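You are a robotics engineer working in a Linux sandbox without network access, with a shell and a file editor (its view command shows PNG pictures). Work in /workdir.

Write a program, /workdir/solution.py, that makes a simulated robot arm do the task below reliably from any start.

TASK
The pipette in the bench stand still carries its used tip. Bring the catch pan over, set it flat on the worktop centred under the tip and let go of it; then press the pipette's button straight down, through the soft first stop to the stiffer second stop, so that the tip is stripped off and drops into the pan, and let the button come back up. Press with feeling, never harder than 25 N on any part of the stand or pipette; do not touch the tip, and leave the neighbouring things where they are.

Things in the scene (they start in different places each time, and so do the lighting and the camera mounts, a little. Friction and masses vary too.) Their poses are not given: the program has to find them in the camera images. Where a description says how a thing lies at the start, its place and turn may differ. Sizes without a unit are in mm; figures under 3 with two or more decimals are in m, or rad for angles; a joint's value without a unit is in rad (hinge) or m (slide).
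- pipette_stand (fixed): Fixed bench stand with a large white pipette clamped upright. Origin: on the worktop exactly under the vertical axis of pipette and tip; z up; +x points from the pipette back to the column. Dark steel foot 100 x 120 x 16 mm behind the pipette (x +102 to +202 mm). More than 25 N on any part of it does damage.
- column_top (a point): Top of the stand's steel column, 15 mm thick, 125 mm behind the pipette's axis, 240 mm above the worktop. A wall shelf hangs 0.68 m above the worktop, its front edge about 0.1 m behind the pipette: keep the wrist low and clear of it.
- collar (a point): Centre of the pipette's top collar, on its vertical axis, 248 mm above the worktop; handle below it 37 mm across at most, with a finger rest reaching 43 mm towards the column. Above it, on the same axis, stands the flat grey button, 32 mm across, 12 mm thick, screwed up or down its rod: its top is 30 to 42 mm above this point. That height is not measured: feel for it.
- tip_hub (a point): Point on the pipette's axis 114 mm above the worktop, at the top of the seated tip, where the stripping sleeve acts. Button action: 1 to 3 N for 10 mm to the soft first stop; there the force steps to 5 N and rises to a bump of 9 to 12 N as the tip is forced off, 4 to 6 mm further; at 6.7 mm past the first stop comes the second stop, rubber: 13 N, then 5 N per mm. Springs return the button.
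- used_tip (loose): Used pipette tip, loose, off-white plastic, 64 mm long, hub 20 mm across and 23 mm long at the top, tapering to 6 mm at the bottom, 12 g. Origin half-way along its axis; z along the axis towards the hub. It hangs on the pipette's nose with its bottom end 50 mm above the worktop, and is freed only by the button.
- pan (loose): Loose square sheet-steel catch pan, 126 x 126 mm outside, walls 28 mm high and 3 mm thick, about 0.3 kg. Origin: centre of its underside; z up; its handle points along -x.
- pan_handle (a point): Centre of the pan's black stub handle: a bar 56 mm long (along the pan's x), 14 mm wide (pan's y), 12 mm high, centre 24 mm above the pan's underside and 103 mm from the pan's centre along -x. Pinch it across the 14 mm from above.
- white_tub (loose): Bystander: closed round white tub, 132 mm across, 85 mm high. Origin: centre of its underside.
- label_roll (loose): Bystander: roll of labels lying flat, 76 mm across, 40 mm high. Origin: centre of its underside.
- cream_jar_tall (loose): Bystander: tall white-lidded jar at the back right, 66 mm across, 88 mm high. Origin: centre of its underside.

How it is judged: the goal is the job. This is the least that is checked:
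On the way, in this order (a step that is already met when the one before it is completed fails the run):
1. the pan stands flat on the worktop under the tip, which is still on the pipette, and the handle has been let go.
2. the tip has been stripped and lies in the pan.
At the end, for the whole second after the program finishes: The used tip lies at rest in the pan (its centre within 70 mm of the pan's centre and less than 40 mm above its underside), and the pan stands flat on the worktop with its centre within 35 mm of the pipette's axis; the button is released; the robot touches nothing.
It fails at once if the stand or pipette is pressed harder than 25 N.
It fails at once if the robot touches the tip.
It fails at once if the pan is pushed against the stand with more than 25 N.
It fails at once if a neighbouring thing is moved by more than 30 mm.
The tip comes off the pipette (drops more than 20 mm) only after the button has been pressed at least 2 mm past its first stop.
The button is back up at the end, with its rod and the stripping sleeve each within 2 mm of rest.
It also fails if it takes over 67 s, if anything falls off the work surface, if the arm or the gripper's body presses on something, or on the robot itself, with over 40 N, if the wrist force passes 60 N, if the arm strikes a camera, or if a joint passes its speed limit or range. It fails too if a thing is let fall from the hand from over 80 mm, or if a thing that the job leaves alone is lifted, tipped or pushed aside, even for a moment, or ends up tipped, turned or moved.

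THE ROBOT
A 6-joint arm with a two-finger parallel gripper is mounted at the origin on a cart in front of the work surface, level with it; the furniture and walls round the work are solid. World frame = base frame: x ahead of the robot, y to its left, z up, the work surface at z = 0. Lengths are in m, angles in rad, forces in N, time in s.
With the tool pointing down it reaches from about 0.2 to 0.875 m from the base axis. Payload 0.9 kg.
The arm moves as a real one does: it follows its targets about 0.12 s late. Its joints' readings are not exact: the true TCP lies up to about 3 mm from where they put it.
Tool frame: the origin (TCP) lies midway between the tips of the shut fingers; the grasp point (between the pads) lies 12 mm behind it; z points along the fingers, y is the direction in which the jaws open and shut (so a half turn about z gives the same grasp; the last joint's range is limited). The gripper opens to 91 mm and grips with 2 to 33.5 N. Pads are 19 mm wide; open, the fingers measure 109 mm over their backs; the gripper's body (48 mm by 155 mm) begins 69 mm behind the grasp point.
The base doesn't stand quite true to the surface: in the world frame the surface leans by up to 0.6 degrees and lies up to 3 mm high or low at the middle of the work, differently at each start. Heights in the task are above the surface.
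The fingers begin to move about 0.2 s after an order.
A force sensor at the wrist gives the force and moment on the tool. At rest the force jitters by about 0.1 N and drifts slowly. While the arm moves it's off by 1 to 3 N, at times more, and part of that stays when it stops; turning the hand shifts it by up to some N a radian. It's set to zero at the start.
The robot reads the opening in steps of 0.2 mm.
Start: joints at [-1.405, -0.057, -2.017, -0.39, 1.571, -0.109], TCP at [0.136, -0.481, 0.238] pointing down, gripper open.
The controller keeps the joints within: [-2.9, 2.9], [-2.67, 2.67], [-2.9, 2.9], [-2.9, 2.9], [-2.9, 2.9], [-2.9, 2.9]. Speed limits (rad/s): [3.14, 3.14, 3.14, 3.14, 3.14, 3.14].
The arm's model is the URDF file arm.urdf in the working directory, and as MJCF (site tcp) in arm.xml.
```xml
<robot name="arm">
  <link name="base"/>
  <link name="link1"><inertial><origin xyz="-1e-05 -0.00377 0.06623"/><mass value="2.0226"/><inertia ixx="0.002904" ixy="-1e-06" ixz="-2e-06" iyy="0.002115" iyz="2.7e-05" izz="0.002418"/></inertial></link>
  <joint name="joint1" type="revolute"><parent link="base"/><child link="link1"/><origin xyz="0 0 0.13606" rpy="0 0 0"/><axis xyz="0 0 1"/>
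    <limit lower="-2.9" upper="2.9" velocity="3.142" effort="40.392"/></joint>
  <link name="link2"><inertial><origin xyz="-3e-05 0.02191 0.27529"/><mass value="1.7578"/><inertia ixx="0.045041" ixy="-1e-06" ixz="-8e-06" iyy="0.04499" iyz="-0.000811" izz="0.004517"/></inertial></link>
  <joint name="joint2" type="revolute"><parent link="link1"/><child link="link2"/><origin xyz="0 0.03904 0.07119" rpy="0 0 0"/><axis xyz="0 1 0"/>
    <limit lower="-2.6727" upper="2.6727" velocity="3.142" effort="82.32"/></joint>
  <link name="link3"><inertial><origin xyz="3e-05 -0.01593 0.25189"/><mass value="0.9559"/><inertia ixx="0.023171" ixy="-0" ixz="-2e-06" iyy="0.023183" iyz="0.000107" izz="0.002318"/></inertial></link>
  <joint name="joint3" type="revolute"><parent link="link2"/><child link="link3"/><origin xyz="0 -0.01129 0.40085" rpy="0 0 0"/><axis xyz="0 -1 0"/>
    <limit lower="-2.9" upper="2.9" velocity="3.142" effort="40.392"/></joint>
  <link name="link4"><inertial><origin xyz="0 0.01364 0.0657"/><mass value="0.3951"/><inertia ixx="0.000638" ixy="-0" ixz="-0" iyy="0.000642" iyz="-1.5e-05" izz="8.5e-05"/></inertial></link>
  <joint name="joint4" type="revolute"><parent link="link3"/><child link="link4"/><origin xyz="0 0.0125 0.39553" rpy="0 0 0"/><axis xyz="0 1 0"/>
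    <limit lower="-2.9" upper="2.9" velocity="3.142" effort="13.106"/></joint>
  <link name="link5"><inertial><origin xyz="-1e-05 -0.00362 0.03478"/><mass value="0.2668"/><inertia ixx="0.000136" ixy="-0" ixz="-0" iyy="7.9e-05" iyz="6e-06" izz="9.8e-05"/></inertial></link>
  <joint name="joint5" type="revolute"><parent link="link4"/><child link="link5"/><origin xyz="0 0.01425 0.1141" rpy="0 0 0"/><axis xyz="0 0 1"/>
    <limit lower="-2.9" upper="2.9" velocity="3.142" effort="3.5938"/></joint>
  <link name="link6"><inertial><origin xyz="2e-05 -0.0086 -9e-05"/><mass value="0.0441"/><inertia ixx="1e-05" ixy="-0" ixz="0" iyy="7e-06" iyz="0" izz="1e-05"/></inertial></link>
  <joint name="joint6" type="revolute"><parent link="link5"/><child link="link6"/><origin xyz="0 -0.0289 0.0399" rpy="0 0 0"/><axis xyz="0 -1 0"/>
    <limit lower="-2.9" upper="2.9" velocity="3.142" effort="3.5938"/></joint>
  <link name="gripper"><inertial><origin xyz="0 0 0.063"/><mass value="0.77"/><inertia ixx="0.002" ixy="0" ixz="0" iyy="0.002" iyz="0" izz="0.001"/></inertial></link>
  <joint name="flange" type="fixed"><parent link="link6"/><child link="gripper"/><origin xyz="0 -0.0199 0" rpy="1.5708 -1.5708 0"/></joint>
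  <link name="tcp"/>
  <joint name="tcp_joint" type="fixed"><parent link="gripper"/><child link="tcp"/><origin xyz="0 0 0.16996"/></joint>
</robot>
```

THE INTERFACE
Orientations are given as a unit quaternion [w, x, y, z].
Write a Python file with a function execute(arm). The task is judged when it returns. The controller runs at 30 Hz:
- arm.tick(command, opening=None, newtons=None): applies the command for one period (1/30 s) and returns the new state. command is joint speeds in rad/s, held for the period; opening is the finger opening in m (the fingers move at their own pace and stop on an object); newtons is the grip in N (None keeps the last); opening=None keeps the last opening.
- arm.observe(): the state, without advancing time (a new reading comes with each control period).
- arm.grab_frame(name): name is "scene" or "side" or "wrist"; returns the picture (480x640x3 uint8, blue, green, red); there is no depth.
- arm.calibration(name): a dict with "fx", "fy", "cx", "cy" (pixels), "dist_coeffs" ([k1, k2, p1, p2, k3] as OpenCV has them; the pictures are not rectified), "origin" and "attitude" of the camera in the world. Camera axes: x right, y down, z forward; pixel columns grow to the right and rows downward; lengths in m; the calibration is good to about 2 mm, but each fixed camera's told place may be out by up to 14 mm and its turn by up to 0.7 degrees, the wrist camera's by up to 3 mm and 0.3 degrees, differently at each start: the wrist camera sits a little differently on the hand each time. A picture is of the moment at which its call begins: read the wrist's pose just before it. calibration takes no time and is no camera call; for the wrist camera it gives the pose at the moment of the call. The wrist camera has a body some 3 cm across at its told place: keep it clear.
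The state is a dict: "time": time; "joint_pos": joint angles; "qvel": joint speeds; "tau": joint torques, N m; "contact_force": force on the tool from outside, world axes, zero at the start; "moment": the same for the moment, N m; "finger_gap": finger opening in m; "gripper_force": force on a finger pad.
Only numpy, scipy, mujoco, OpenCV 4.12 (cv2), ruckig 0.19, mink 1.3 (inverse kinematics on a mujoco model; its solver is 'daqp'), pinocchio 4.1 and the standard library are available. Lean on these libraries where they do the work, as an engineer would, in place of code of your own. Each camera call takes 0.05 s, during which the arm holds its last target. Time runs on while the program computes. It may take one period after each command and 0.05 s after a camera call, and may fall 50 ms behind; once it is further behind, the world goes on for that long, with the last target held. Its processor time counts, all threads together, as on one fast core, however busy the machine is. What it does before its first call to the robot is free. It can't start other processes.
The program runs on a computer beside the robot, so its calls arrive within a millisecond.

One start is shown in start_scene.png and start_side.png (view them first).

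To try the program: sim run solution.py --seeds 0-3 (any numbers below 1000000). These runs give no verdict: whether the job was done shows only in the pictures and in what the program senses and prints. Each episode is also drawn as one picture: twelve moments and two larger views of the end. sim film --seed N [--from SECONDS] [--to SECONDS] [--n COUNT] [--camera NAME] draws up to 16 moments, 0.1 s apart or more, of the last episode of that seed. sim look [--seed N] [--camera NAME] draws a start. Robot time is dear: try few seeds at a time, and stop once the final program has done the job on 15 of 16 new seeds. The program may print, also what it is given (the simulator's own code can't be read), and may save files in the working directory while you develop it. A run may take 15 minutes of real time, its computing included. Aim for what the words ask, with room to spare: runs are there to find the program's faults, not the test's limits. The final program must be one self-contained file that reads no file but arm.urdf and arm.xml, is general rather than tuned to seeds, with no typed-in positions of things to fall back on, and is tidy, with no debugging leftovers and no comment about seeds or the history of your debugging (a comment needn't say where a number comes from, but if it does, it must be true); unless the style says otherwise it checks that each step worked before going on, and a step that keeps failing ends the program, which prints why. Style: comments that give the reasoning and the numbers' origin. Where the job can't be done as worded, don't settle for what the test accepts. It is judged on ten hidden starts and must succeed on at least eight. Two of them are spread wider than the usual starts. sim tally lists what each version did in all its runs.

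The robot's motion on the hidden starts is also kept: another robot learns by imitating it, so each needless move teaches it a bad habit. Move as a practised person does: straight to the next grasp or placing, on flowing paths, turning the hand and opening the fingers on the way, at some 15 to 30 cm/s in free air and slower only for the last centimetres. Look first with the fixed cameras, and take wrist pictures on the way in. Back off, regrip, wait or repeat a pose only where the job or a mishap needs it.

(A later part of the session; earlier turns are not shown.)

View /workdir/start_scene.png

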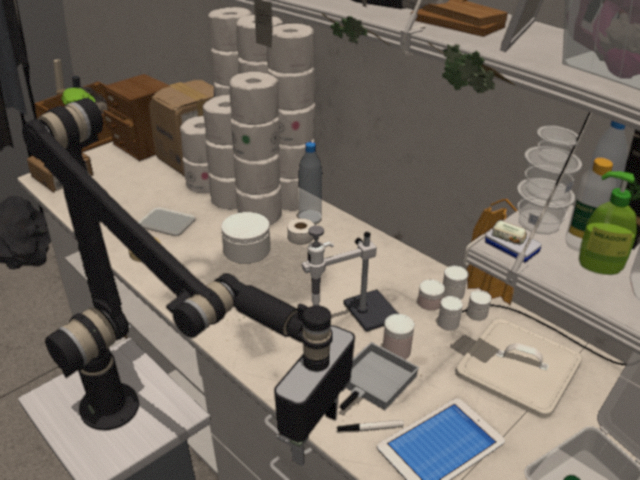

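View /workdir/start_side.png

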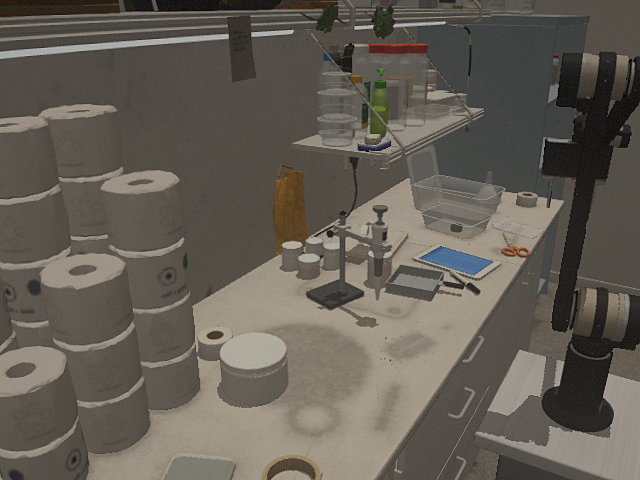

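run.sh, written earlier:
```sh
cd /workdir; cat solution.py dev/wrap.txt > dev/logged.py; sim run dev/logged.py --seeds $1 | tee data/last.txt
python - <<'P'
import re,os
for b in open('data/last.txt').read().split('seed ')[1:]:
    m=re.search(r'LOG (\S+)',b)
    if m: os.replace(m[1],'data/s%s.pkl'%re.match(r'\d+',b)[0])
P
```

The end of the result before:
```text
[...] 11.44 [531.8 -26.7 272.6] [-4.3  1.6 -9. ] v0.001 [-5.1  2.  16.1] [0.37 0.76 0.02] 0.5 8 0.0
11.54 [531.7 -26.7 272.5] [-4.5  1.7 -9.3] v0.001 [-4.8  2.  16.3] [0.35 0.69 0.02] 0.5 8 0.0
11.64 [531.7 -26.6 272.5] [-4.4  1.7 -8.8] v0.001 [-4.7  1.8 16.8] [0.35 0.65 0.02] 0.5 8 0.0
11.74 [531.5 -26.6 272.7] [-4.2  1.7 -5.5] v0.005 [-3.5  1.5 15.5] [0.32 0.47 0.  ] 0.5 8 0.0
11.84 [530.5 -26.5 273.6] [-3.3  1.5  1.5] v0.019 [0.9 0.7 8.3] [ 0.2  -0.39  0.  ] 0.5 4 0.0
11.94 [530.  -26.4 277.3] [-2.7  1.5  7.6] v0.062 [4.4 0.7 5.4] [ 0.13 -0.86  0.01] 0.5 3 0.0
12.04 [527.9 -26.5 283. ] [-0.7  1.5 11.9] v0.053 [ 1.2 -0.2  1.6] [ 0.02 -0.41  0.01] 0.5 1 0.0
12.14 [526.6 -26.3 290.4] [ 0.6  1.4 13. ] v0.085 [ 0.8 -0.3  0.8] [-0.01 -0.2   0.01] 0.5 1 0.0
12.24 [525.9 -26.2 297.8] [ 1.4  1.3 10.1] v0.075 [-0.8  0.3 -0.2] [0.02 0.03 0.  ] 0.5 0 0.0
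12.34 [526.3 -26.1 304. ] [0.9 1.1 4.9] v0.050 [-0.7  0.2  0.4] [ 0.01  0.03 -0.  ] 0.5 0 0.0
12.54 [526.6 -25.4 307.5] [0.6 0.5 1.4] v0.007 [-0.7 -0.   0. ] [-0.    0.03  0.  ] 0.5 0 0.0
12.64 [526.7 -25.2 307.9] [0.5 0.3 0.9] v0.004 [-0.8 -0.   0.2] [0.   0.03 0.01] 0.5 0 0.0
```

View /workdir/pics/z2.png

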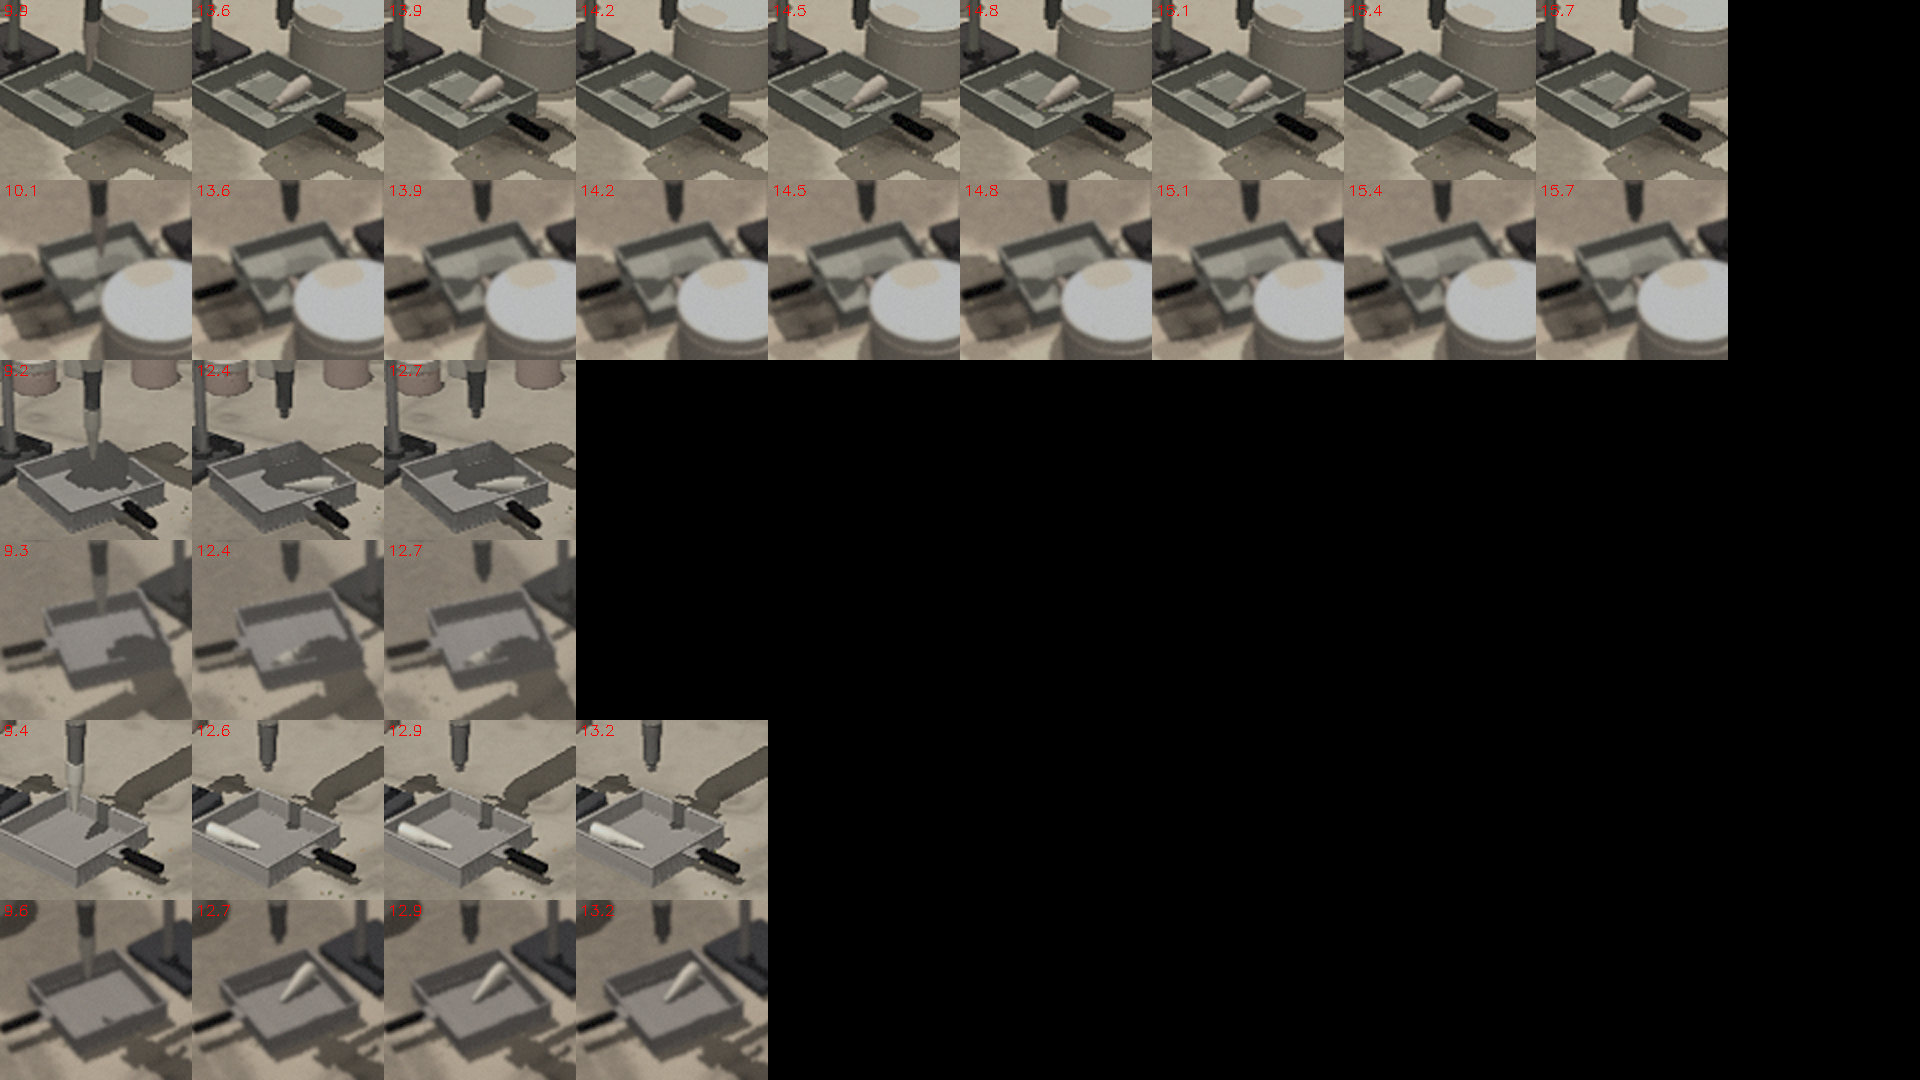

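```bash
cd /workdir; cat > dev/t10.py <<'E'
exec(open('dev/t7.py').read().split('for sd in')[0])
for sd in sys.argv[1:]:
    F=pickle.load(open(f'data/s{sd}.pkl','rb'))['frames']
    if len(F)<9:continue
    r=Robot(m,A(F));j=Job(r);j.survey();sc=j.scene;sc.refine([r.look('wrist')],'pan',pan_edges,.06,.35);sc.tie_to_pan(j.views)
    v=r.look('wrist');sc.find_button(v);sc.restart('pan',[*sc['stand'][:2],np.arctan2(*r.tcp(F[3][3]['joint_pos'])[1][1::-1,0])]);sc.refine([v],'pan',pan_edges,.04,.1)
    B=r.look_fixed();H,I=zip(*map(j.tip_regions,B));now=r.look_fixed();out=[]
    while r.arm.i<len(F):
        last,now=now,r.look_fixed();out.append([int(max((np.abs(change(a,b))[k]>th).sum() for a,b,k in zip(last,now,I))) for th in(.1,.15)])
    C=[change(a,b) for a,b in zip(B,now)]
    print(sd,'gone',[round(float((np.abs(c[k])>.08).mean()),2) for c,k in zip(C,H)],'in',[int((c[k&~h]>.15).sum()) for c,k,h in zip(C,I,H)],'moving',out)
E
python dev/t10.py 0 2 16
```

```text
0 gone [0.76, 0.66] in [150, 14] moving [[0, 0]]
2 gone [0.46, 0.67] in [185, 109] moving [[5, 0], [2, 0]]
16 gone [0.87, 0.6] in [145, 94] moving [[4, 0], [6, 1], [7, 2], [4, 1], [5, 1], [4, 0], [2, 0]]
```

```bash
cd /workdir; python - <<'E'
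s=open('solution.py').read()
def rep(a,b):
    global s
    assert s.count(a)==1,(a,s.count(a)); s=s.replace(a,b)
rep('''            moving = [(np.abs(change(a, b))[mask] > .1).sum() for a, b, mask in zip(last, now, inside)]
            if max(moving) < 4:
''','''            moving = [(np.abs(change(a, b))[mask] > .15).sum() for a, b, mask in zip(last, now, inside)]
            if max(moving) < 6:  # pixels; noise and flickering shadows alone change one or two
''')
rep('''            placed = (scene.refine([view], "pan", pan_edges, .04, turn=.1)
                      and np.linalg.norm(scene["pan"][:2] - scene["stand"][:2] - self.spot) < .012)
''','''            if scene.refine([view], "pan", pan_edges, .04, turn=.1):
                # Placing scatters by some 5 mm; 15 mm means a mishap.
                off = scene["pan"][:2] - scene["stand"][:2]
                placed = np.linalg.norm(off - self.spot) < .015 and np.linalg.norm(off) < .032
''')
open('solution.py','w').write(s)
E
bash dev/run.sh 117,114,101,18,106 && python dev/sum.py 117 114 101 18 106; python dev/t10.py 117 114 101 18 106; cp pics/z.png pics/z2.png
cat > dev/tau.py <<'E'
import sys,pickle,numpy as np,mujoco
np.set_printoptions(precision=1,suppress=True)
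m=mujoco.MjModel.from_xml_path('arm.xml');d=mujoco.MjData(m)
for sd in sys.argv[1:]:
    T=pickle.load(open(f'data/s{sd}.pkl','rb'))['ticks'];R=[];Q=[];Z=[]
    for *_,s in T:
        d.qpos[:]=s['joint_pos'];mujoco.mj_forward(m,d);J=np.zeros((3,6));mujoco.mj_jacSite(m,d,J,None,0)
        R.append(s['tau']-d.qfrc_bias+J.T@s['contact_force']);Q.append(abs(d.qpos[2]));Z.append((np.hypot(*d.xpos[4,:2]),d.xpos[4,2]))
    if T:k=np.argmax(Q);print(sd,'unexplained torque: max',np.abs(R).max(0),'at most folded',R[k],f'q3 {Q[k]:.2f} r4 {Z[k][0]:.3f} z4 {Z[k][1]:.3f}')
E
python dev/tau.py 1 0 16 117 114 101 18 106
```

View /workdir/pics/z2.png

```text
seed 117: ran (13.92 s, 0.75 s of it while the program computed)
  peaks (forces smoothed over 0.04 s; joint_speed as a share of its limit): {'wrist_N': 17.06, 'joint_speed': 0.58}
  printed:
    Done: the tip lies in the pan, which stands 5 mm from the pipette's axis.
    LOG /workdir/data/r_296624.pkl
seed 114: ran (16.08 s, 0.95 s of it while the program computed)
  peaks (forces smoothed over 0.04 s; joint_speed as a share of its limit): {'wrist_N': 16.83, 'joint_speed': 0.48}
  printed:
    Done: the tip lies in the pan, which stands 20 mm from the pipette's axis (set aside on purpose, to spare a neighbour).
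    LOG /workdir/data/r_387168.pkl
seed 101: ran (14.41 s, 0.81 s of it while the program computed)
  peaks (forces smoothed over 0.04 s; joint_speed as a share of its limit): {'wrist_N': 16.24, 'joint_speed': 0.52}
  printed:
    Done: the tip lies in the pan, which stands 20 mm from the pipette's axis (set aside on purpose, to spare a neighbour).
    LOG /workdir/data/r_427406.pkl
seed 18: ran (15.1 s, 0.83 s of it while the program computed)
  peaks (forces smoothed over 0.04 s; joint_speed as a share of its limit): {'wrist_N': 17.07, 'joint_speed': 0.49}
  printed:
    Done: the tip lies in the pan, which stands 5 mm from the pipette's axis.
    LOG /workdir/data/r_656643.pkl
seed 106: ran (13.67 s, 0.71 s of it while the program computed)
  peaks (forces smoothed over 0.04 s; joint_speed as a share of its limit): {'wrist_N': 17.04, 'joint_speed': 0.49}
  printed:
    Done: the tip lies in the pan, which stands 4 mm from the pipette's axis.
    LOG /workdir/data/r_458516.pkl
seed 18 drawn, picture: /workdir/pics/film_66_18.png
seed 101 drawn, picture: /workdir/pics/film_66_101.png
seed 106 drawn, picture: /workdir/pics/film_66_106.png
seed 114 drawn, picture: /workdir/pics/film_66_114.png
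seed 117 drawn, picture: /workdir/pics/film_66_117.png
5 run
117 T 12.5 press [-4.1  2.8 16.8] z 264.7 q3 2.79 grasp z 12.3 down z 12.8 gap 13.8-13.8 Fheld xy 3.2 z -3.1..8.4 stalls []
114 T 14.7 press [-5.1  1.  16. ] z 261.6 q3 2.78 grasp z 12.8 down z 10.5 gap 13.8-13.8 Fheld xy 3.6 z -3.9..6.6 stalls []
101 T 13.0 press [-5.3 -1.2 15.9] z 266.4 q3 2.63 grasp z 12.6 down z 11.5 gap 13.8-13.8 Fheld xy 2.8 z -5.4..7.6 stalls []
18 T 13.7 press [-4.  -1.  16.5] z 262.7 q3 2.55 grasp z 12.5 down z 11.5 gap 13.8-13.8 Fheld xy 2.4 z -3.8..7.3 stalls []
106 T 12.3 press [-5.4  1.6 16.6] z 261.6 q3 2.60 grasp z 11.9 down z 12.4 gap 13.8-13.8 Fheld xy 3.1 z -5.1..7.5 stalls []
117 gone [0.68, 0.18] in [0, 138] moving [[0, 0]]
114 gone [0.87, 0.67] in [65, 60] moving [[0, 0]]
101 gone [0.88, 0.75] in [59, 46] moving [[4, 0]]
18 gone [0.79, 0.55] in [150, 112] moving [[0, 0]]
106 gone [0.59, 0.7] in [72, 84] moving [[1, 0]]
1 unexplained torque: max [1.5 3.9 2.2 1.2 0.5 0.2] at most folded [-0.6  2.3 -0.5 -0.7 -0.  -0.1] q3 2.53 r4 0.241 z4 0.187
0 unexplained torque: max [2.  3.9 2.1 0.9 0.5 0.1] at most folded [ 0.4 -1.5 -0.   0.3 -0.2  0.1] q3 2.62 r4 0.205 z4 0.170
16 unexplained torque: max [1.3 4.2 2.2 1.1 0.6 0.2] at most folded [-0.7 -2.9  0.5  0.2 -0.1 -0.1] q3 2.83 r4 0.128 z4 0.203
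117 unexplained torque: max [2.1 3.5 2.2 0.9 0.8 0.1] at most folded [ 1.  -2.9 -0.2  0.3  0.1  0.1] q3 2.79 r4 0.146 z4 0.209
114 unexplained torque: max [1.8 3.8 2.3 0.8 0.6 0.1] at most folded [ 0.5  2.7 -0.8 -0.3  0.2 -0. ] q3 2.78 r4 0.149 z4 0.204
101 unexplained torque: max [1.8 3.9 1.9 0.9 0.5 0.2] at most folded [-0.1  1.4 -0.2 -0.6 -0.3  0.1] q3 2.63 r4 0.204 z4 0.176
18 unexplained torque: max [1.5 3.4 1.7 0.8 0.5 0.1] at most folded [ 0.5 -2.4  1.1  0.3 -0.2  0.1] q3 2.55 r4 0.237 z4 0.206
106 unexplained torque: max [1.5 3.6 2.1 0.9 0.4 0.1] at most folded [ 0.3 -1.8 -0.2 -0.5 -0.2  0. ] q3 2.60 r4 0.214 z4 0.170
```

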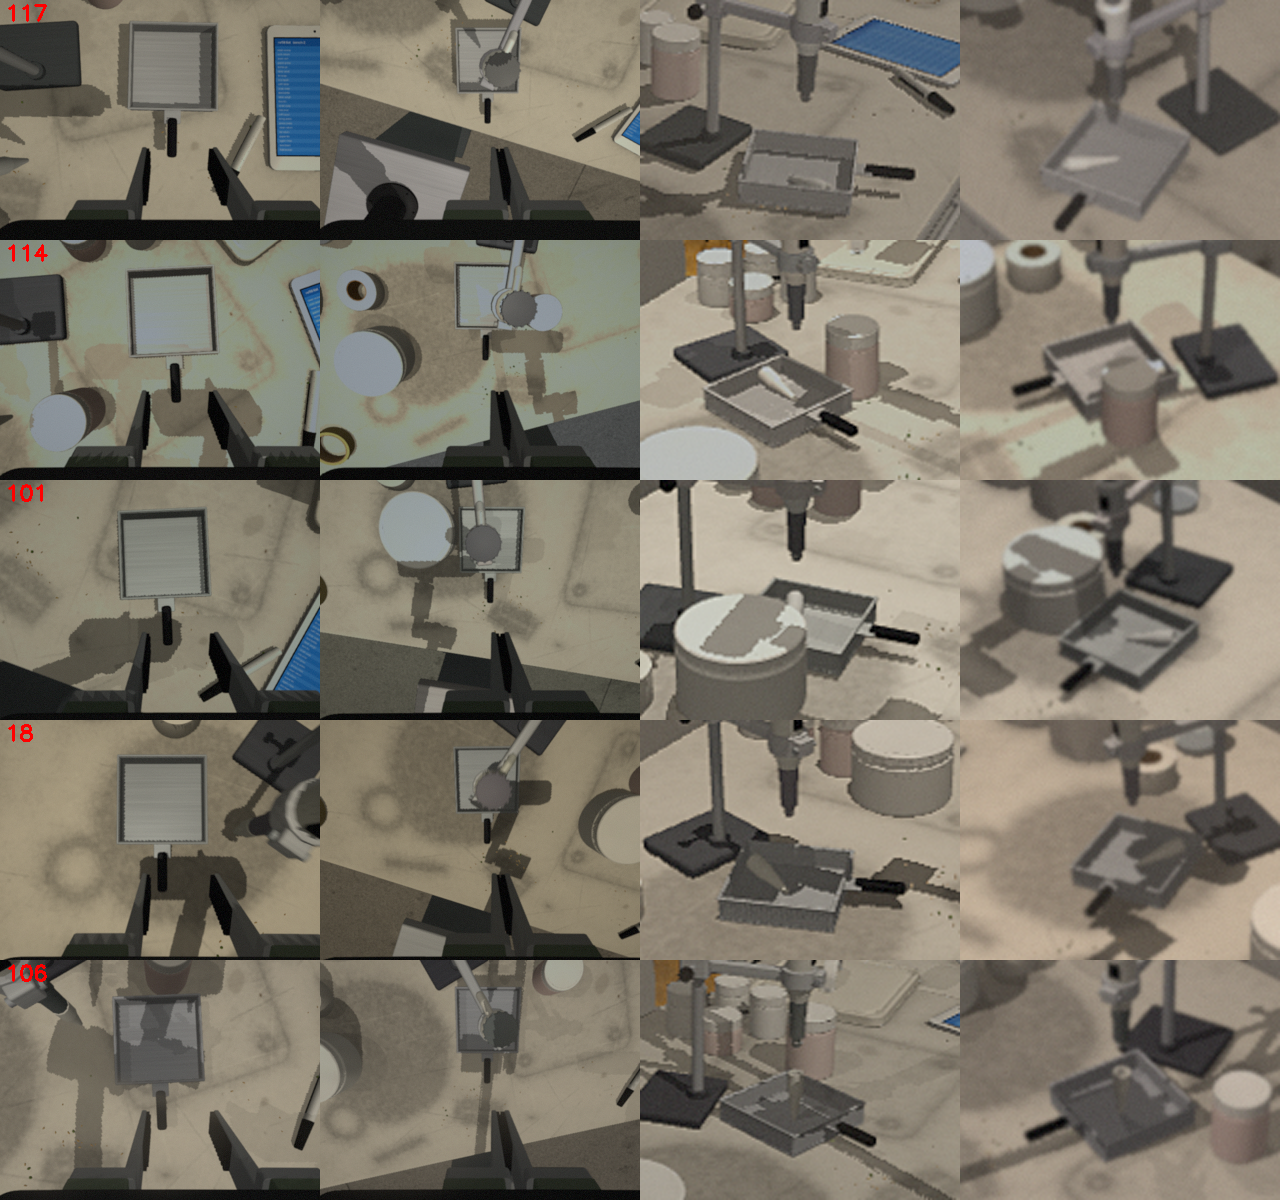

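```bash
cd /workdir; cat > dev/moved.py <<'E'
exec(open('dev/t7.py').read().split('for sd in')[0])
for sd in sys.argv[1:]:
    F=pickle.load(open(f'data/s{sd}.pkl','rb'))['frames']
    if len(F)<6:continue
    r=Robot(m,A(F[:2]+F[-2:]));j=Job(r);j.survey();sc=j.scene;last=r.look_fixed();out=[]
    for c in sc.bystanders(j.views):
        n=[k for k,v in BYSTANDERS.items() if v[0]==c[2]][0];best=(0,None)
        for a,b in zip(j.views,last):
            p,s=sc.search_near(a,bystander_edges(n),np.r_[c[:2],0],.016,[0],.001)
            def sub(v):
                S=sc.sweep(v,bystander_edges(n),p[:2]-.02,p[:2]+.02,[0],.001)[0];S=cv2.resize(S,None,fx=8,fy=8,interpolation=cv2.INTER_CUBIC)
                return np.array(np.unravel_index(S.argmax(),S.shape))*.25,S.max()
            (u,s1),(w,s2)=sub(a),sub(b)
            if min(s1,s2)>best[0]:best=(min(s1,s2),np.linalg.norm(u-w))
        out.append(f'{n} {best[1]:.1f}mm({best[0]:.2f})')
    print(sd,*out)
E
python dev/moved.py 0 2 16 117 114 101 18 106; cat -n solution.py | sed -n '1,75p;150,420p'; awk 'length>120{print FILENAME": "FNR}' solution.py
```

View /workdir/pics/film_66_106.png

```text
0 tub 0.2mm(0.47) roll 0.0mm(0.58) jar 0.6mm(0.54)
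2 tub 0.6mm(0.34) roll 2.5mm(0.36) jar 0.0mm(0.53)
16 tub 1.3mm(0.39) roll 0.2mm(0.62) jar 0.0mm(0.55)
117 tub 0.8mm(0.32) roll 0.2mm(0.41) jar 0.9mm(0.29)
114 tub 0.0mm(0.45) roll 0.2mm(0.55) jar 0.9mm(0.29)
101 tub 0.6mm(0.51) roll 0.0mm(0.77) jar 0.0mm(0.53)
18 tub 0.0mm(0.59) roll 0.0mm(0.65) jar 0.0mm(0.57)
106 tub 0.0mm(0.45) roll 0.4mm(0.50) jar 0.6mm(0.49)
     1	"""Put the catch pan under the pipette's tip, then strip the tip into it.
     2	
     3	Seeing: every thing is a small model of its edges. A sweep over the worktop finds it roughly; a
     4	Kalman filter then fits the edges, estimating the cameras' mounting errors and the worktop's lean
     5	along with the things' places. One wrist picture of the pan therefore also corrects where the fixed
     6	cameras put the stand.
     7	
     8	Moving: each move is one smooth curve of hand poses (x, y, z, yaw, lean), run through with a
     9	jerk-limited speed and bent on the way by what the wrist camera sees. Contacts are made by feel.
    10	
    11	Lengths are in m. Sizes come from the task's description unless a comment says otherwise.
    12	"""
    13	import cv2
    14	import mink
    15	import mujoco
    16	import numpy as np
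    17	import ruckig
    18	from numpy.lib.stride_tricks import sliding_window_view
    19	from scipy.interpolate import BSpline
    20	from scipy.ndimage import maximum_filter
    21	from scipy.optimize import differential_evolution
    22	from scipy.spatial.transform import Rotation
    23	
    24	cv2.setNumThreads(1)
    25	
    26	DT = 1 / 30
    27	UP = np.array([0., 0., 1.])
    28	FIXED_CAMERAS = ("side", "scene")
    29	TRIES = 3
    30	CLUTTER = .27  # sweep score that clutter often reaches; things in clear view score 0.5 and more
    31	
    32	# The part of the worktop that is searched: from its front edge to the limit of the arm's reach.
    33	BENCH_LO, BENCH_HI = np.array([.28, -.51]), np.array([.82, .51])
    34	# Turns that are searched: the handle and the pipette must face the robot's side to be usable.
    35	YAWS = np.arange(-1.4, 1.41, .1)
    36	
    37	# The wrist camera sits 81 mm ahead of the fingers (from its calibration) and the pipette will be
    38	# only 103 mm ahead of them, so an upright hand would drive the camera into the pipette. Leaning the
    39	# hand back about the pinch axis by 22 degrees brings the camera to 24 mm ahead of the fingers.
    40	LEAN = np.radians(22)
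    41	GRASP = np.array([-.100, 0., .024])  # grasp point in the pan's frame: near the middle of the handle
    42	PAD_DEPTH = .012                     # grasp point to finger tips
    43	HANDLE_WIDTH = .014
    44	OPENING = .044                       # 15 mm of play on either side of the handle
    45	GRIP = 33.5                          # all there is: the pan's weight twists the pads with 0.3 N m
    46	# There are 22 mm between the standing pan's rim and the tip's end. The pan is carried a little over
    47	# half of that, because its far edge sags in the fingers (by 5 mm when measured).
    48	SLIDE_HEIGHT = .012
    49	MOST_OFF_CENTRE = .025               # to make room for a neighbour; leaves 10 mm of the 35 for errors
    50	
    51	BUTTON_TOP = .284                    # middle of its range, 0.278 to 0.290
    52	READY_HEIGHT = .297                  # where feeling begins: 7 mm above the highest button
    53	CLEAR_HEIGHT = .310                  # where the fingers are surely off it
    54	PRESS_SPEED = .022                   # m/s while the button is soft
    55	PRESS_FORCE = 16.                    # above the 12 N bump and the second stop's 13 N, well under 25 N
    56	
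    57	
    58	class Failed(Exception):
    59	    """The job cannot go on; the message says why."""
    60	
    61	
    62	def rot_z(angle):
    63	    c, s = np.cos(angle), np.sin(angle)
    64	    return np.array([[c, -s, 0.], [s, c, 0.], [0., 0., 1.]])
    65	
    66	
    67	def smoothstep(x):
    68	    x = np.clip(x, 0., 1.)
    69	    return x * x * (3 - 2 * x)
    70	
    71	
    72	# ------------------------------------------------------------------------------------ edge models
    73	# A model is a function of the camera's place in the thing's frame (`eye`) and of a density `k`. It
    74	# gives a row for each edge point in sight: place, tangent, outward direction, polarity. Polarity 1
    75	# means darker inside than outside; 0 means that it depends on the light.
   150	                      rod(.125, .05, .0075, .17, .0075, 0, 4 * k, eye),      # column below the clamp
   151	                      rod(.125, .22, .0075, .24, .0075, 1, k, eye),          # and above it
   152	                      rod(0, .115, .010, .160, .0105, 1, 4 * k, eye),        # sleeve, measured in pictures
   153	                      rod(0, .050, .003, .091, .010, 0, 2 * k, eye),         # taper of the tip
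   154	                      ring(BUTTON_TOP, .016, 0, 8 * k, eye, near=False)])
   155	
   156	
   157	BYSTANDERS = {"tub": (.066, .085), "roll": (.038, .040), "jar": (.033, .088)}  # radius, height
   158	
   159	
   160	def bystander_edges(name):
   161	    radius, height = BYSTANDERS[name]
   162	
   163	    def edges(eye, k):
   164	        rows = [ring(height, radius, 0, 24 * k), ring(0., radius, 0, 20 * k, eye),
   165	                rod(0, 0., radius, height, radius, 0, 2 * k, eye)]
   166	        if name == "roll":
   167	            rows.append(ring(height, .019, 1, 16 * k))  # its dark core, measured in pictures
   168	        return np.vstack(rows)
   169	    return edges
   170	
   171	
   172	# ----------------------------------------------------------------------------------------- seeing
   173	
   174	class View:
   175	    """One picture with its calibration. `shade` is log brightness, so that an edge's strength does
   176	    not depend on how bright the light is; it is NaN where the robot hides the scene."""
   177	
   178	    def __init__(self, name, calibration, image):
   179	        self.name, self.lens = name, calibration
   180	        self.origin = np.asarray(calibration["origin"], float)
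   181	        self.axes = Rotation.from_quat(calibration["attitude"], scalar_first=True).as_matrix()
   182	        self.shade = np.log(cv2.cvtColor(image, cv2.COLOR_BGR2GRAY).astype(np.float32) + 12)
   183	
   184	    def pixels(self, points, origin, axes):
   185	        local = (points - origin.astype(points.dtype)) @ axes.astype(points.dtype)
   186	        depth = np.maximum(local[..., 2], 1e-3)
   187	        x, y = local[..., 0] / depth, local[..., 1] / depth
   188	        k1, k2, p1, p2, k3 = map(float, self.lens["dist_coeffs"])
   189	        r2 = np.minimum(x * x + y * y, 1.)  # far outside the picture the polynomial would fold back
   190	        gain = 1 + r2 * (k1 + r2 * (k2 + r2 * k3)) + 2 * (p1 * y + p2 * x)
   191	        return np.stack([self.lens["fx"] * (x * gain + p2 * r2) + self.lens["cx"],
   192	                         self.lens["fy"] * (y * gain + p1 * r2) + self.lens["cy"]], -1)
   193	
   194	    def hide(self, points):
   195	        """Blank out the convex body with these corners."""
   196	        hull = cv2.convexHull(self.pixels(points, self.origin, self.axes).astype(np.int32))
   197	        cv2.fillConvexPoly(self.shade, hull, np.nan)
   198	
   199	
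   200	class Scene:
   201	    """What is known of the things' places: an iterated Kalman filter over their edges.
   202	
   203	    Things stand at (x, y, yaw) in the bench frame, which is the world frame set true to the worktop.
   204	    """
   205	    # Spreads before any picture: about half the stated limits for the cameras (shift, turn), the
   206	    # worktop (height, lean) and the button's height; next to no knowledge of the things.
   207	    SPREADS = {"side": [.007] * 3 + [.006] * 3, "scene": [.007] * 3 + [.006] * 3,
   208	               "wrist": [.0015] * 3 + [.0025] * 3, "bench": [.002, .005, .005], "button": [.004],
   209	               "stand": [.1, .1, .5], "pan": [.1, .1, .5]}
   210	    EDGE_NOISE = 4.  # px; far more than one point's scatter, because neighbours on an edge err alike
   211	
   212	    def __init__(self):
   213	        ends = np.cumsum([len(s) for s in self.SPREADS.values()])
   214	        self.index = {name: np.arange(end - len(s), end) for (name, s), end in zip(self.SPREADS.items(), ends)}
   215	        self.x = np.zeros(ends[-1])
   216	        self.cov = np.diag(np.concatenate(list(self.SPREADS.values())) ** 2)
   217	
   218	    def __getitem__(self, name):
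   219	        return self.x[self.index[name]]
   220	
   221	    def restart(self, thing, pose):
   222	        """Forget where a thing was, and start again from a rough pose."""
   223	        i = self.index[thing]
   224	        self.x[i] = pose
   225	        self.cov[i, :] = self.cov[:, i] = 0.
   226	        self.cov[i, i] = np.square(self.SPREADS[thing])
   227	
   228	    def bench(self, x):
   229	        """Shift and rotation from the bench frame to the world; it leans about the work's middle."""
   230	        height, lean_x, lean_y = x[self.index["bench"]]
   231	        turn = cv2.Rodrigues(np.array([lean_x, lean_y, 0.]))[0]
   232	        middle = np.append((BENCH_LO + BENCH_HI) / 2, 0.)
   233	        return middle + height * UP - turn @ middle, turn
   234	
   235	    def to_world(self, points):
   236	        shift, turn = self.bench(self.x)
   237	        return points @ turn.T + shift
   238	
   239	    def camera(self, view, x):
   240	        """The view's corrected origin and axes in the bench frame."""
   241	        shift, turn = self.bench(x)
   242	        error = x[self.index[view.name]]
   243	        return (turn.T @ (view.origin + view.axes @ error[:3] - shift),
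   244	                turn.T @ view.axes @ cv2.Rodrigues(error[3:])[0])
   245	
   246	    def sweep(self, view, model, lo, hi, yaws, cell, contrast=.03):
   247	        """Score the model at every second cell from `lo` to `hi`, for each yaw: 1 if the picture has
   248	        an edge of the right direction, well above `contrast` a cell, at every model point.
   249	
   250	        The picture is warped onto a level plane at each height that the model uses. There a shift of
   251	        the thing is a shift of the plane, so all places are scored at once by adding windows."""
   252	        origin, axes = self.camera(view, self.x)
   253	        centre = np.append((lo + hi) / 2, 0.)
   254	        templates = []
   255	        for yaw in yaws:
   256	            turn = rot_z(yaw)
   257	            rows = model(turn.T @ (origin - centre), 1)
   258	            templates.append([rows[:, i:i + 3] @ turn.T for i in (0, 3, 6)] + [rows[:, 9] > 0])
   259	        extent = np.vstack([template[0] for template in templates])
   260	        pad = int(np.abs(extent[:, :2]).max() / cell) + 2
   261	        size = np.round((hi - lo) / cell).astype(int) + 1
   262	        plane = np.zeros((*(size + 2 * pad), 3), np.float32)
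   263	        plane[..., :2] = lo + cell * (np.moveaxis(np.indices(size + 2 * pad), 0, -1) - pad)
   264	        pixels_per_cell = cell * view.lens["fx"] / np.linalg.norm(origin - centre)
   265	        shade = cv2.GaussianBlur(view.shade, (0, 0), max(.5, .4 * pixels_per_cell))
   266	        levels, fields = np.unique(extent[:, 2].round(4)), []
   267	        for z in levels:
   268	            plane[..., 2] = z
   269	            warped = cv2.remap(shade, view.pixels(plane, origin, axes), None, cv2.INTER_LINEAR, borderValue=np.nan)
   270	            gx, gy = (cv2.patchNaNs(cv2.Sobel(warped, -1, i, 1 - i, scale=1 / 8), 0) for i in (0, 1))
   271	            strength = np.sqrt(gx * gx + gy * gy + contrast ** 2)
   272	            gx, gy = gx / strength, gy / strength
   273	            # The direction for edges with a polarity, its doubled angle for those without.
   274	            fields += [cv2.blur(f, (3, 3)) for f in (gx, gy, gx * gx - gy * gy, 2 * gx * gy)]
   275	        windows = sliding_window_view(np.array(fields), size, (1, 2))[..., ::2, ::2]
   276	        scores = []
   277	        for points, tangents, outward, signed in templates:
   278	            rays = centre + points - origin
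   279	            normals = np.cross(tangents - rays * tangents[:, 2:] / rays[:, 2:], UP)
   280	            normals *= np.where((normals * outward).sum(1) < 0, -1, 1)[:, None]
   281	            angle = (np.arctan2(normals[:, 1], normals[:, 0]) * np.where(signed, 1, 2)).astype(np.float32)
   282	            f = 4 * np.searchsorted(levels, points[:, 2].round(4)) + np.where(signed, 0, 2)
   283	            i, j = np.round(points[:, :2] / cell).astype(int).T + pad
   284	            scores.append((np.tensordot(np.cos(angle), windows[f, i, j], 1)
   285	                           + np.tensordot(np.sin(angle), windows[f + 1, i, j], 1)) / len(points))
   286	        return np.array(scores)
   287	
   288	    def search_near(self, view, model, pose, reach, turns, cell=.002):
   289	        """The best pose within `reach` of `pose` in one view, and its score."""
   290	        lo, yaws = pose[:2] - reach, pose[2] + np.asarray(turns)
   291	        scores = self.sweep(view, model, lo, pose[:2] + reach, yaws, cell)
   292	        k, i, j = np.unravel_index(scores.argmax(), scores.shape)
   293	        return np.array([lo[0] + 2 * cell * i, lo[1] + 2 * cell * j, yaws[k]]), scores.max()
   294	
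   295	    def project(self, view, thing, points, x):
   296	        px, py, yaw = x[self.index[thing]]
   297	        placed = points @ rot_z(yaw).T + [px, py, 0.]
   298	        placed[:, 2] += x[self.index["button"]] * (points[:, 2] > .26)  # only the button is that high
   299	        return view.pixels(placed, *self.camera(view, x))
   300	
   301	    def match(self, view, thing, rows, x, reach):
   302	        """Look up to `reach` pixels to either side of each model point for its edge in the picture.
   303	        Returns the points that have one, the edges' pixels and their normals."""
   304	        points = rows[:, :3]
   305	        at, along, out = (self.project(view, thing, points + step, x)
   306	                          for step in (0., 1e-3 * rows[:, 3:6], 1e-3 * rows[:, 6:9]))
   307	        along = (along - at) / np.linalg.norm(along - at, axis=1, keepdims=True)
   308	        normal = along[:, ::-1] * [1, -1]
   309	        normal *= np.where((normal * (out - at)).sum(1) < 0, -1, 1)[:, None]
   310	        offsets = np.arange(-reach - 1, reach + 1.1, .5)
   311	        rays = at[:, None] + offsets[:, None] * normal[:, None]
   312	        profile = np.mean([cv2.remap(view.shade, (rays + s * along[:, None]).astype(np.float32), None,
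   313	                                     cv2.INTER_LINEAR, borderValue=np.nan) for s in (-1, 0, 1)], 0)
   314	        slope, offsets = np.nan_to_num(profile[:, 4:] - profile[:, :-4]), offsets[2:-2]
   315	        slope = np.where(rows[:, 9:] > 0, slope, np.abs(slope))
   316	        peaks = np.zeros_like(slope)
   317	        peaks[:, 1:-1] = slope[:, 1:-1] * (slope[:, 1:-1] > np.maximum(slope[:, :-2], slope[:, 2:]))
   318	        best = (np.minimum(peaks, .3) * np.exp(-.5 * (offsets / reach) ** 2)).argmax(1)
   319	        found = np.flatnonzero(peaks[np.arange(len(rows)), best] > .05)
   320	        before, peak, after = (slope[found, best[found] + i] for i in (-1, 0, 1))
   321	        offset = offsets[best[found]] + .25 * (after - before) / (2 * peak - before - after)
   322	        return points[found], at[found] + offset[:, None] * normal[found], normal[found]
   323	
   324	    def fit(self, view, thing, model, seen_at):
   325	        """Fold one view of a thing into the estimate. `seen_at` is where a sweep saw it."""
   326	        free = np.concatenate([self.index[name] for name in (view.name, "bench", "button", thing)])
   327	        prior, information = self.x.copy(), np.linalg.inv(self.cov)
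   328	        x = prior.copy()
   329	        x[self.index[thing]] = seen_at
   330	        eye = rot_z(seen_at[2]).T @ (self.camera(view, x)[0] - np.append(seen_at[:2], 0.))
   331	        rows = model(eye, 3)
   332	        for reach in (5, 4, 3, 2):
   333	            points, edges, normals = self.match(view, thing, rows, x, reach)
   334	
   335	            def miss(state):
   336	                return ((self.project(view, thing, points, state) - edges) * normals).sum(1)
   337	            residual = miss(x)
   338	            jacobian = np.zeros((len(points), len(x)))
   339	            for i in free:
   340	                jacobian[:, i] = (miss(x + 1e-6 * (np.arange(len(x)) == i)) - residual) / 1e-6
   341	            step = np.zeros(len(x))
   342	            for _ in range(3):  # Cauchy weights discount shadows and the edges of other things
   343	                weight = 1 / (1 + ((residual + jacobian @ step) / (.3 * reach)) ** 2) / self.EDGE_NOISE ** 2
   344	                hessian = information + (jacobian.T * weight) @ jacobian
   345	                step = np.linalg.solve(hessian, information @ (prior - x) - (jacobian.T * weight) @ residual)
   346	            x = x + step
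   347	        self.x, self.cov = x, np.linalg.inv(hessian)
   348	
   349	    def search(self, views, score, disagreement):
   350	        """A thing's rough pose anywhere on the worktop, from views that may differ by `disagreement`.
   351	        `score(sweep)` makes one view's score from whichever sweeps tell this thing from the rest."""
   352	        cell, joint = .003, 0.
   353	        width = 2 * round(disagreement / (4 * cell)) + 1
   354	        for view in views:
   355	            def sweep(part, contrast=.03):
   356	                return np.maximum(self.sweep(view, part, BENCH_LO, BENCH_HI, YAWS, cell, contrast), 0)
   357	            joint += maximum_filter(score(sweep), (3, width, width))
   358	        # The widening leaves a flat peak: take its middle.
   359	        k, i, j = np.argwhere(joint == joint.max()).mean(0)
   360	        return np.append(BENCH_LO + 2 * cell * np.array([i, j]), np.interp(k, range(len(YAWS)), YAWS))
   361	
   362	    def find_stand(self, views):
   363	        # Uncorrected, each camera may misplace a thing by 14 mm and 0.7 degrees, seen at a slant.
   364	        self.restart("stand", self.search(views, lambda sweep: sweep(stand_edges), .075))
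   365	        if not self.refine(views, "stand", stand_edges, .045):
   366	            raise Failed("the pipette's stand is not to be seen on the worktop")
   367	
   368	    def find_pan(self, views):
   369	        """Only roughly: from afar its parallel edges are easily confused, and a wrong fit would spoil
   370	        the cameras' corrections. The scores are multiplied so that parallel lines alone count for
   371	        nothing. The black handle has more contrast than a shadow; 0.1 is added as it may be hidden."""
   372	        self.restart("pan", self.search(views, lambda sweep: (
   373	            sweep(walls_along(0)) * sweep(walls_along(1)) * (sweep(handle_edges, .15) + .1)), .024))
   374	
   375	    def loosen(self, name, spreads):
   376	        """Allow for errors that the filter does not model, so that the next picture counts for more."""
   377	        i = self.index[name]
   378	        self.cov[i, i] += np.square(spreads)
   379	
   380	    def refine(self, views, thing, model, reach, turn=.15):
   381	        """Update a thing from the views that show it within `reach` of where it is believed to be."""
   382	        turns = np.arange(-turn, turn + .01, .05)
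   383	        sightings = [(view, *self.search_near(view, model, self[thing], reach, turns)) for view in views]
   384	        sightings = [s for s in sightings if s[2] > CLUTTER]
   385	        for view, pose, _ in sorted(sightings, key=lambda s: -s[2]):
   386	            self.fit(view, thing, model, pose)
   387	        return bool(sightings)
   388	
   389	    def find_button(self, view, reach=.04, cell=.0005):
   390	        """Update the stand from a wrist view of the button. Its knurled rim has no steady edge
   391	        direction, so it is sought as a plain disc with edges of any direction all round."""
   392	        half, (x, y, yaw) = round((reach + .018) / cell), self["stand"]
   393	        offsets = cell * np.moveaxis(np.mgrid[-half:half + 1, -half:half + 1], 0, -1)
   394	        plane = np.dstack([offsets + [x, y], np.full(offsets.shape[:2], BUTTON_TOP)]).astype(np.float32)
   395	        warped = cv2.remap(cv2.GaussianBlur(view.shade, (0, 0), 1.), view.pixels(plane, *self.camera(view, self.x)),
   396	                           None, cv2.INTER_LINEAR, borderValue=np.nan)
   397	        slope = np.hypot(cv2.Sobel(warped, -1, 1, 0), cv2.Sobel(warped, -1, 0, 1)) / 8
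   398	        edginess = np.nan_to_num(np.tanh(slope / .03) ** 2, nan=.5)
   399	        margin = round(reach / cell)
   400	        radius = np.linalg.norm(offsets[margin:-margin, margin:-margin], axis=-1)
   401	        rim, face = np.abs(radius - .016) < .001, radius < .014
   402	        scores = cv2.matchTemplate(edginess, (rim / rim.sum() - 2 * face / face.sum()).astype(np.float32), cv2.TM_CCORR)
   403	        if scores.max() < .35:
   404	            return False
   405	        shift = cell * (np.array(np.unravel_index(scores.argmax(), scores.shape)) - margin)
   406	        # The fingers share this camera's errors, so it must outweigh whatever was believed before.
   407	        self.loosen("stand", [.01, .01, .01])
   408	        self.loosen("wrist", [.0007] * 3 + [.0015] * 3)
   409	        self.fit(view, "stand", stand_top_edges, np.array([x + shift[0], y + shift[1], yaw]))
   410	        return True
   411	
   412	    def tie_to_pan(self, views):
   413	        """Once the wrist camera has measured the pan, its place in each fixed view shows that camera's
   414	        error, and so corrects the stand. The clearest view goes first; the other must agree with it."""
   415	        reach = .055
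   416	        for view in sorted(views, key=lambda v: -self.search_near(v, pan_edges, self["pan"], reach, [0.])[1]):
   417	            if self.refine([view], "pan", pan_edges, reach, turn=0.):
   418	                reach = .012
   419	
   420	    def bystanders(self, views):
```

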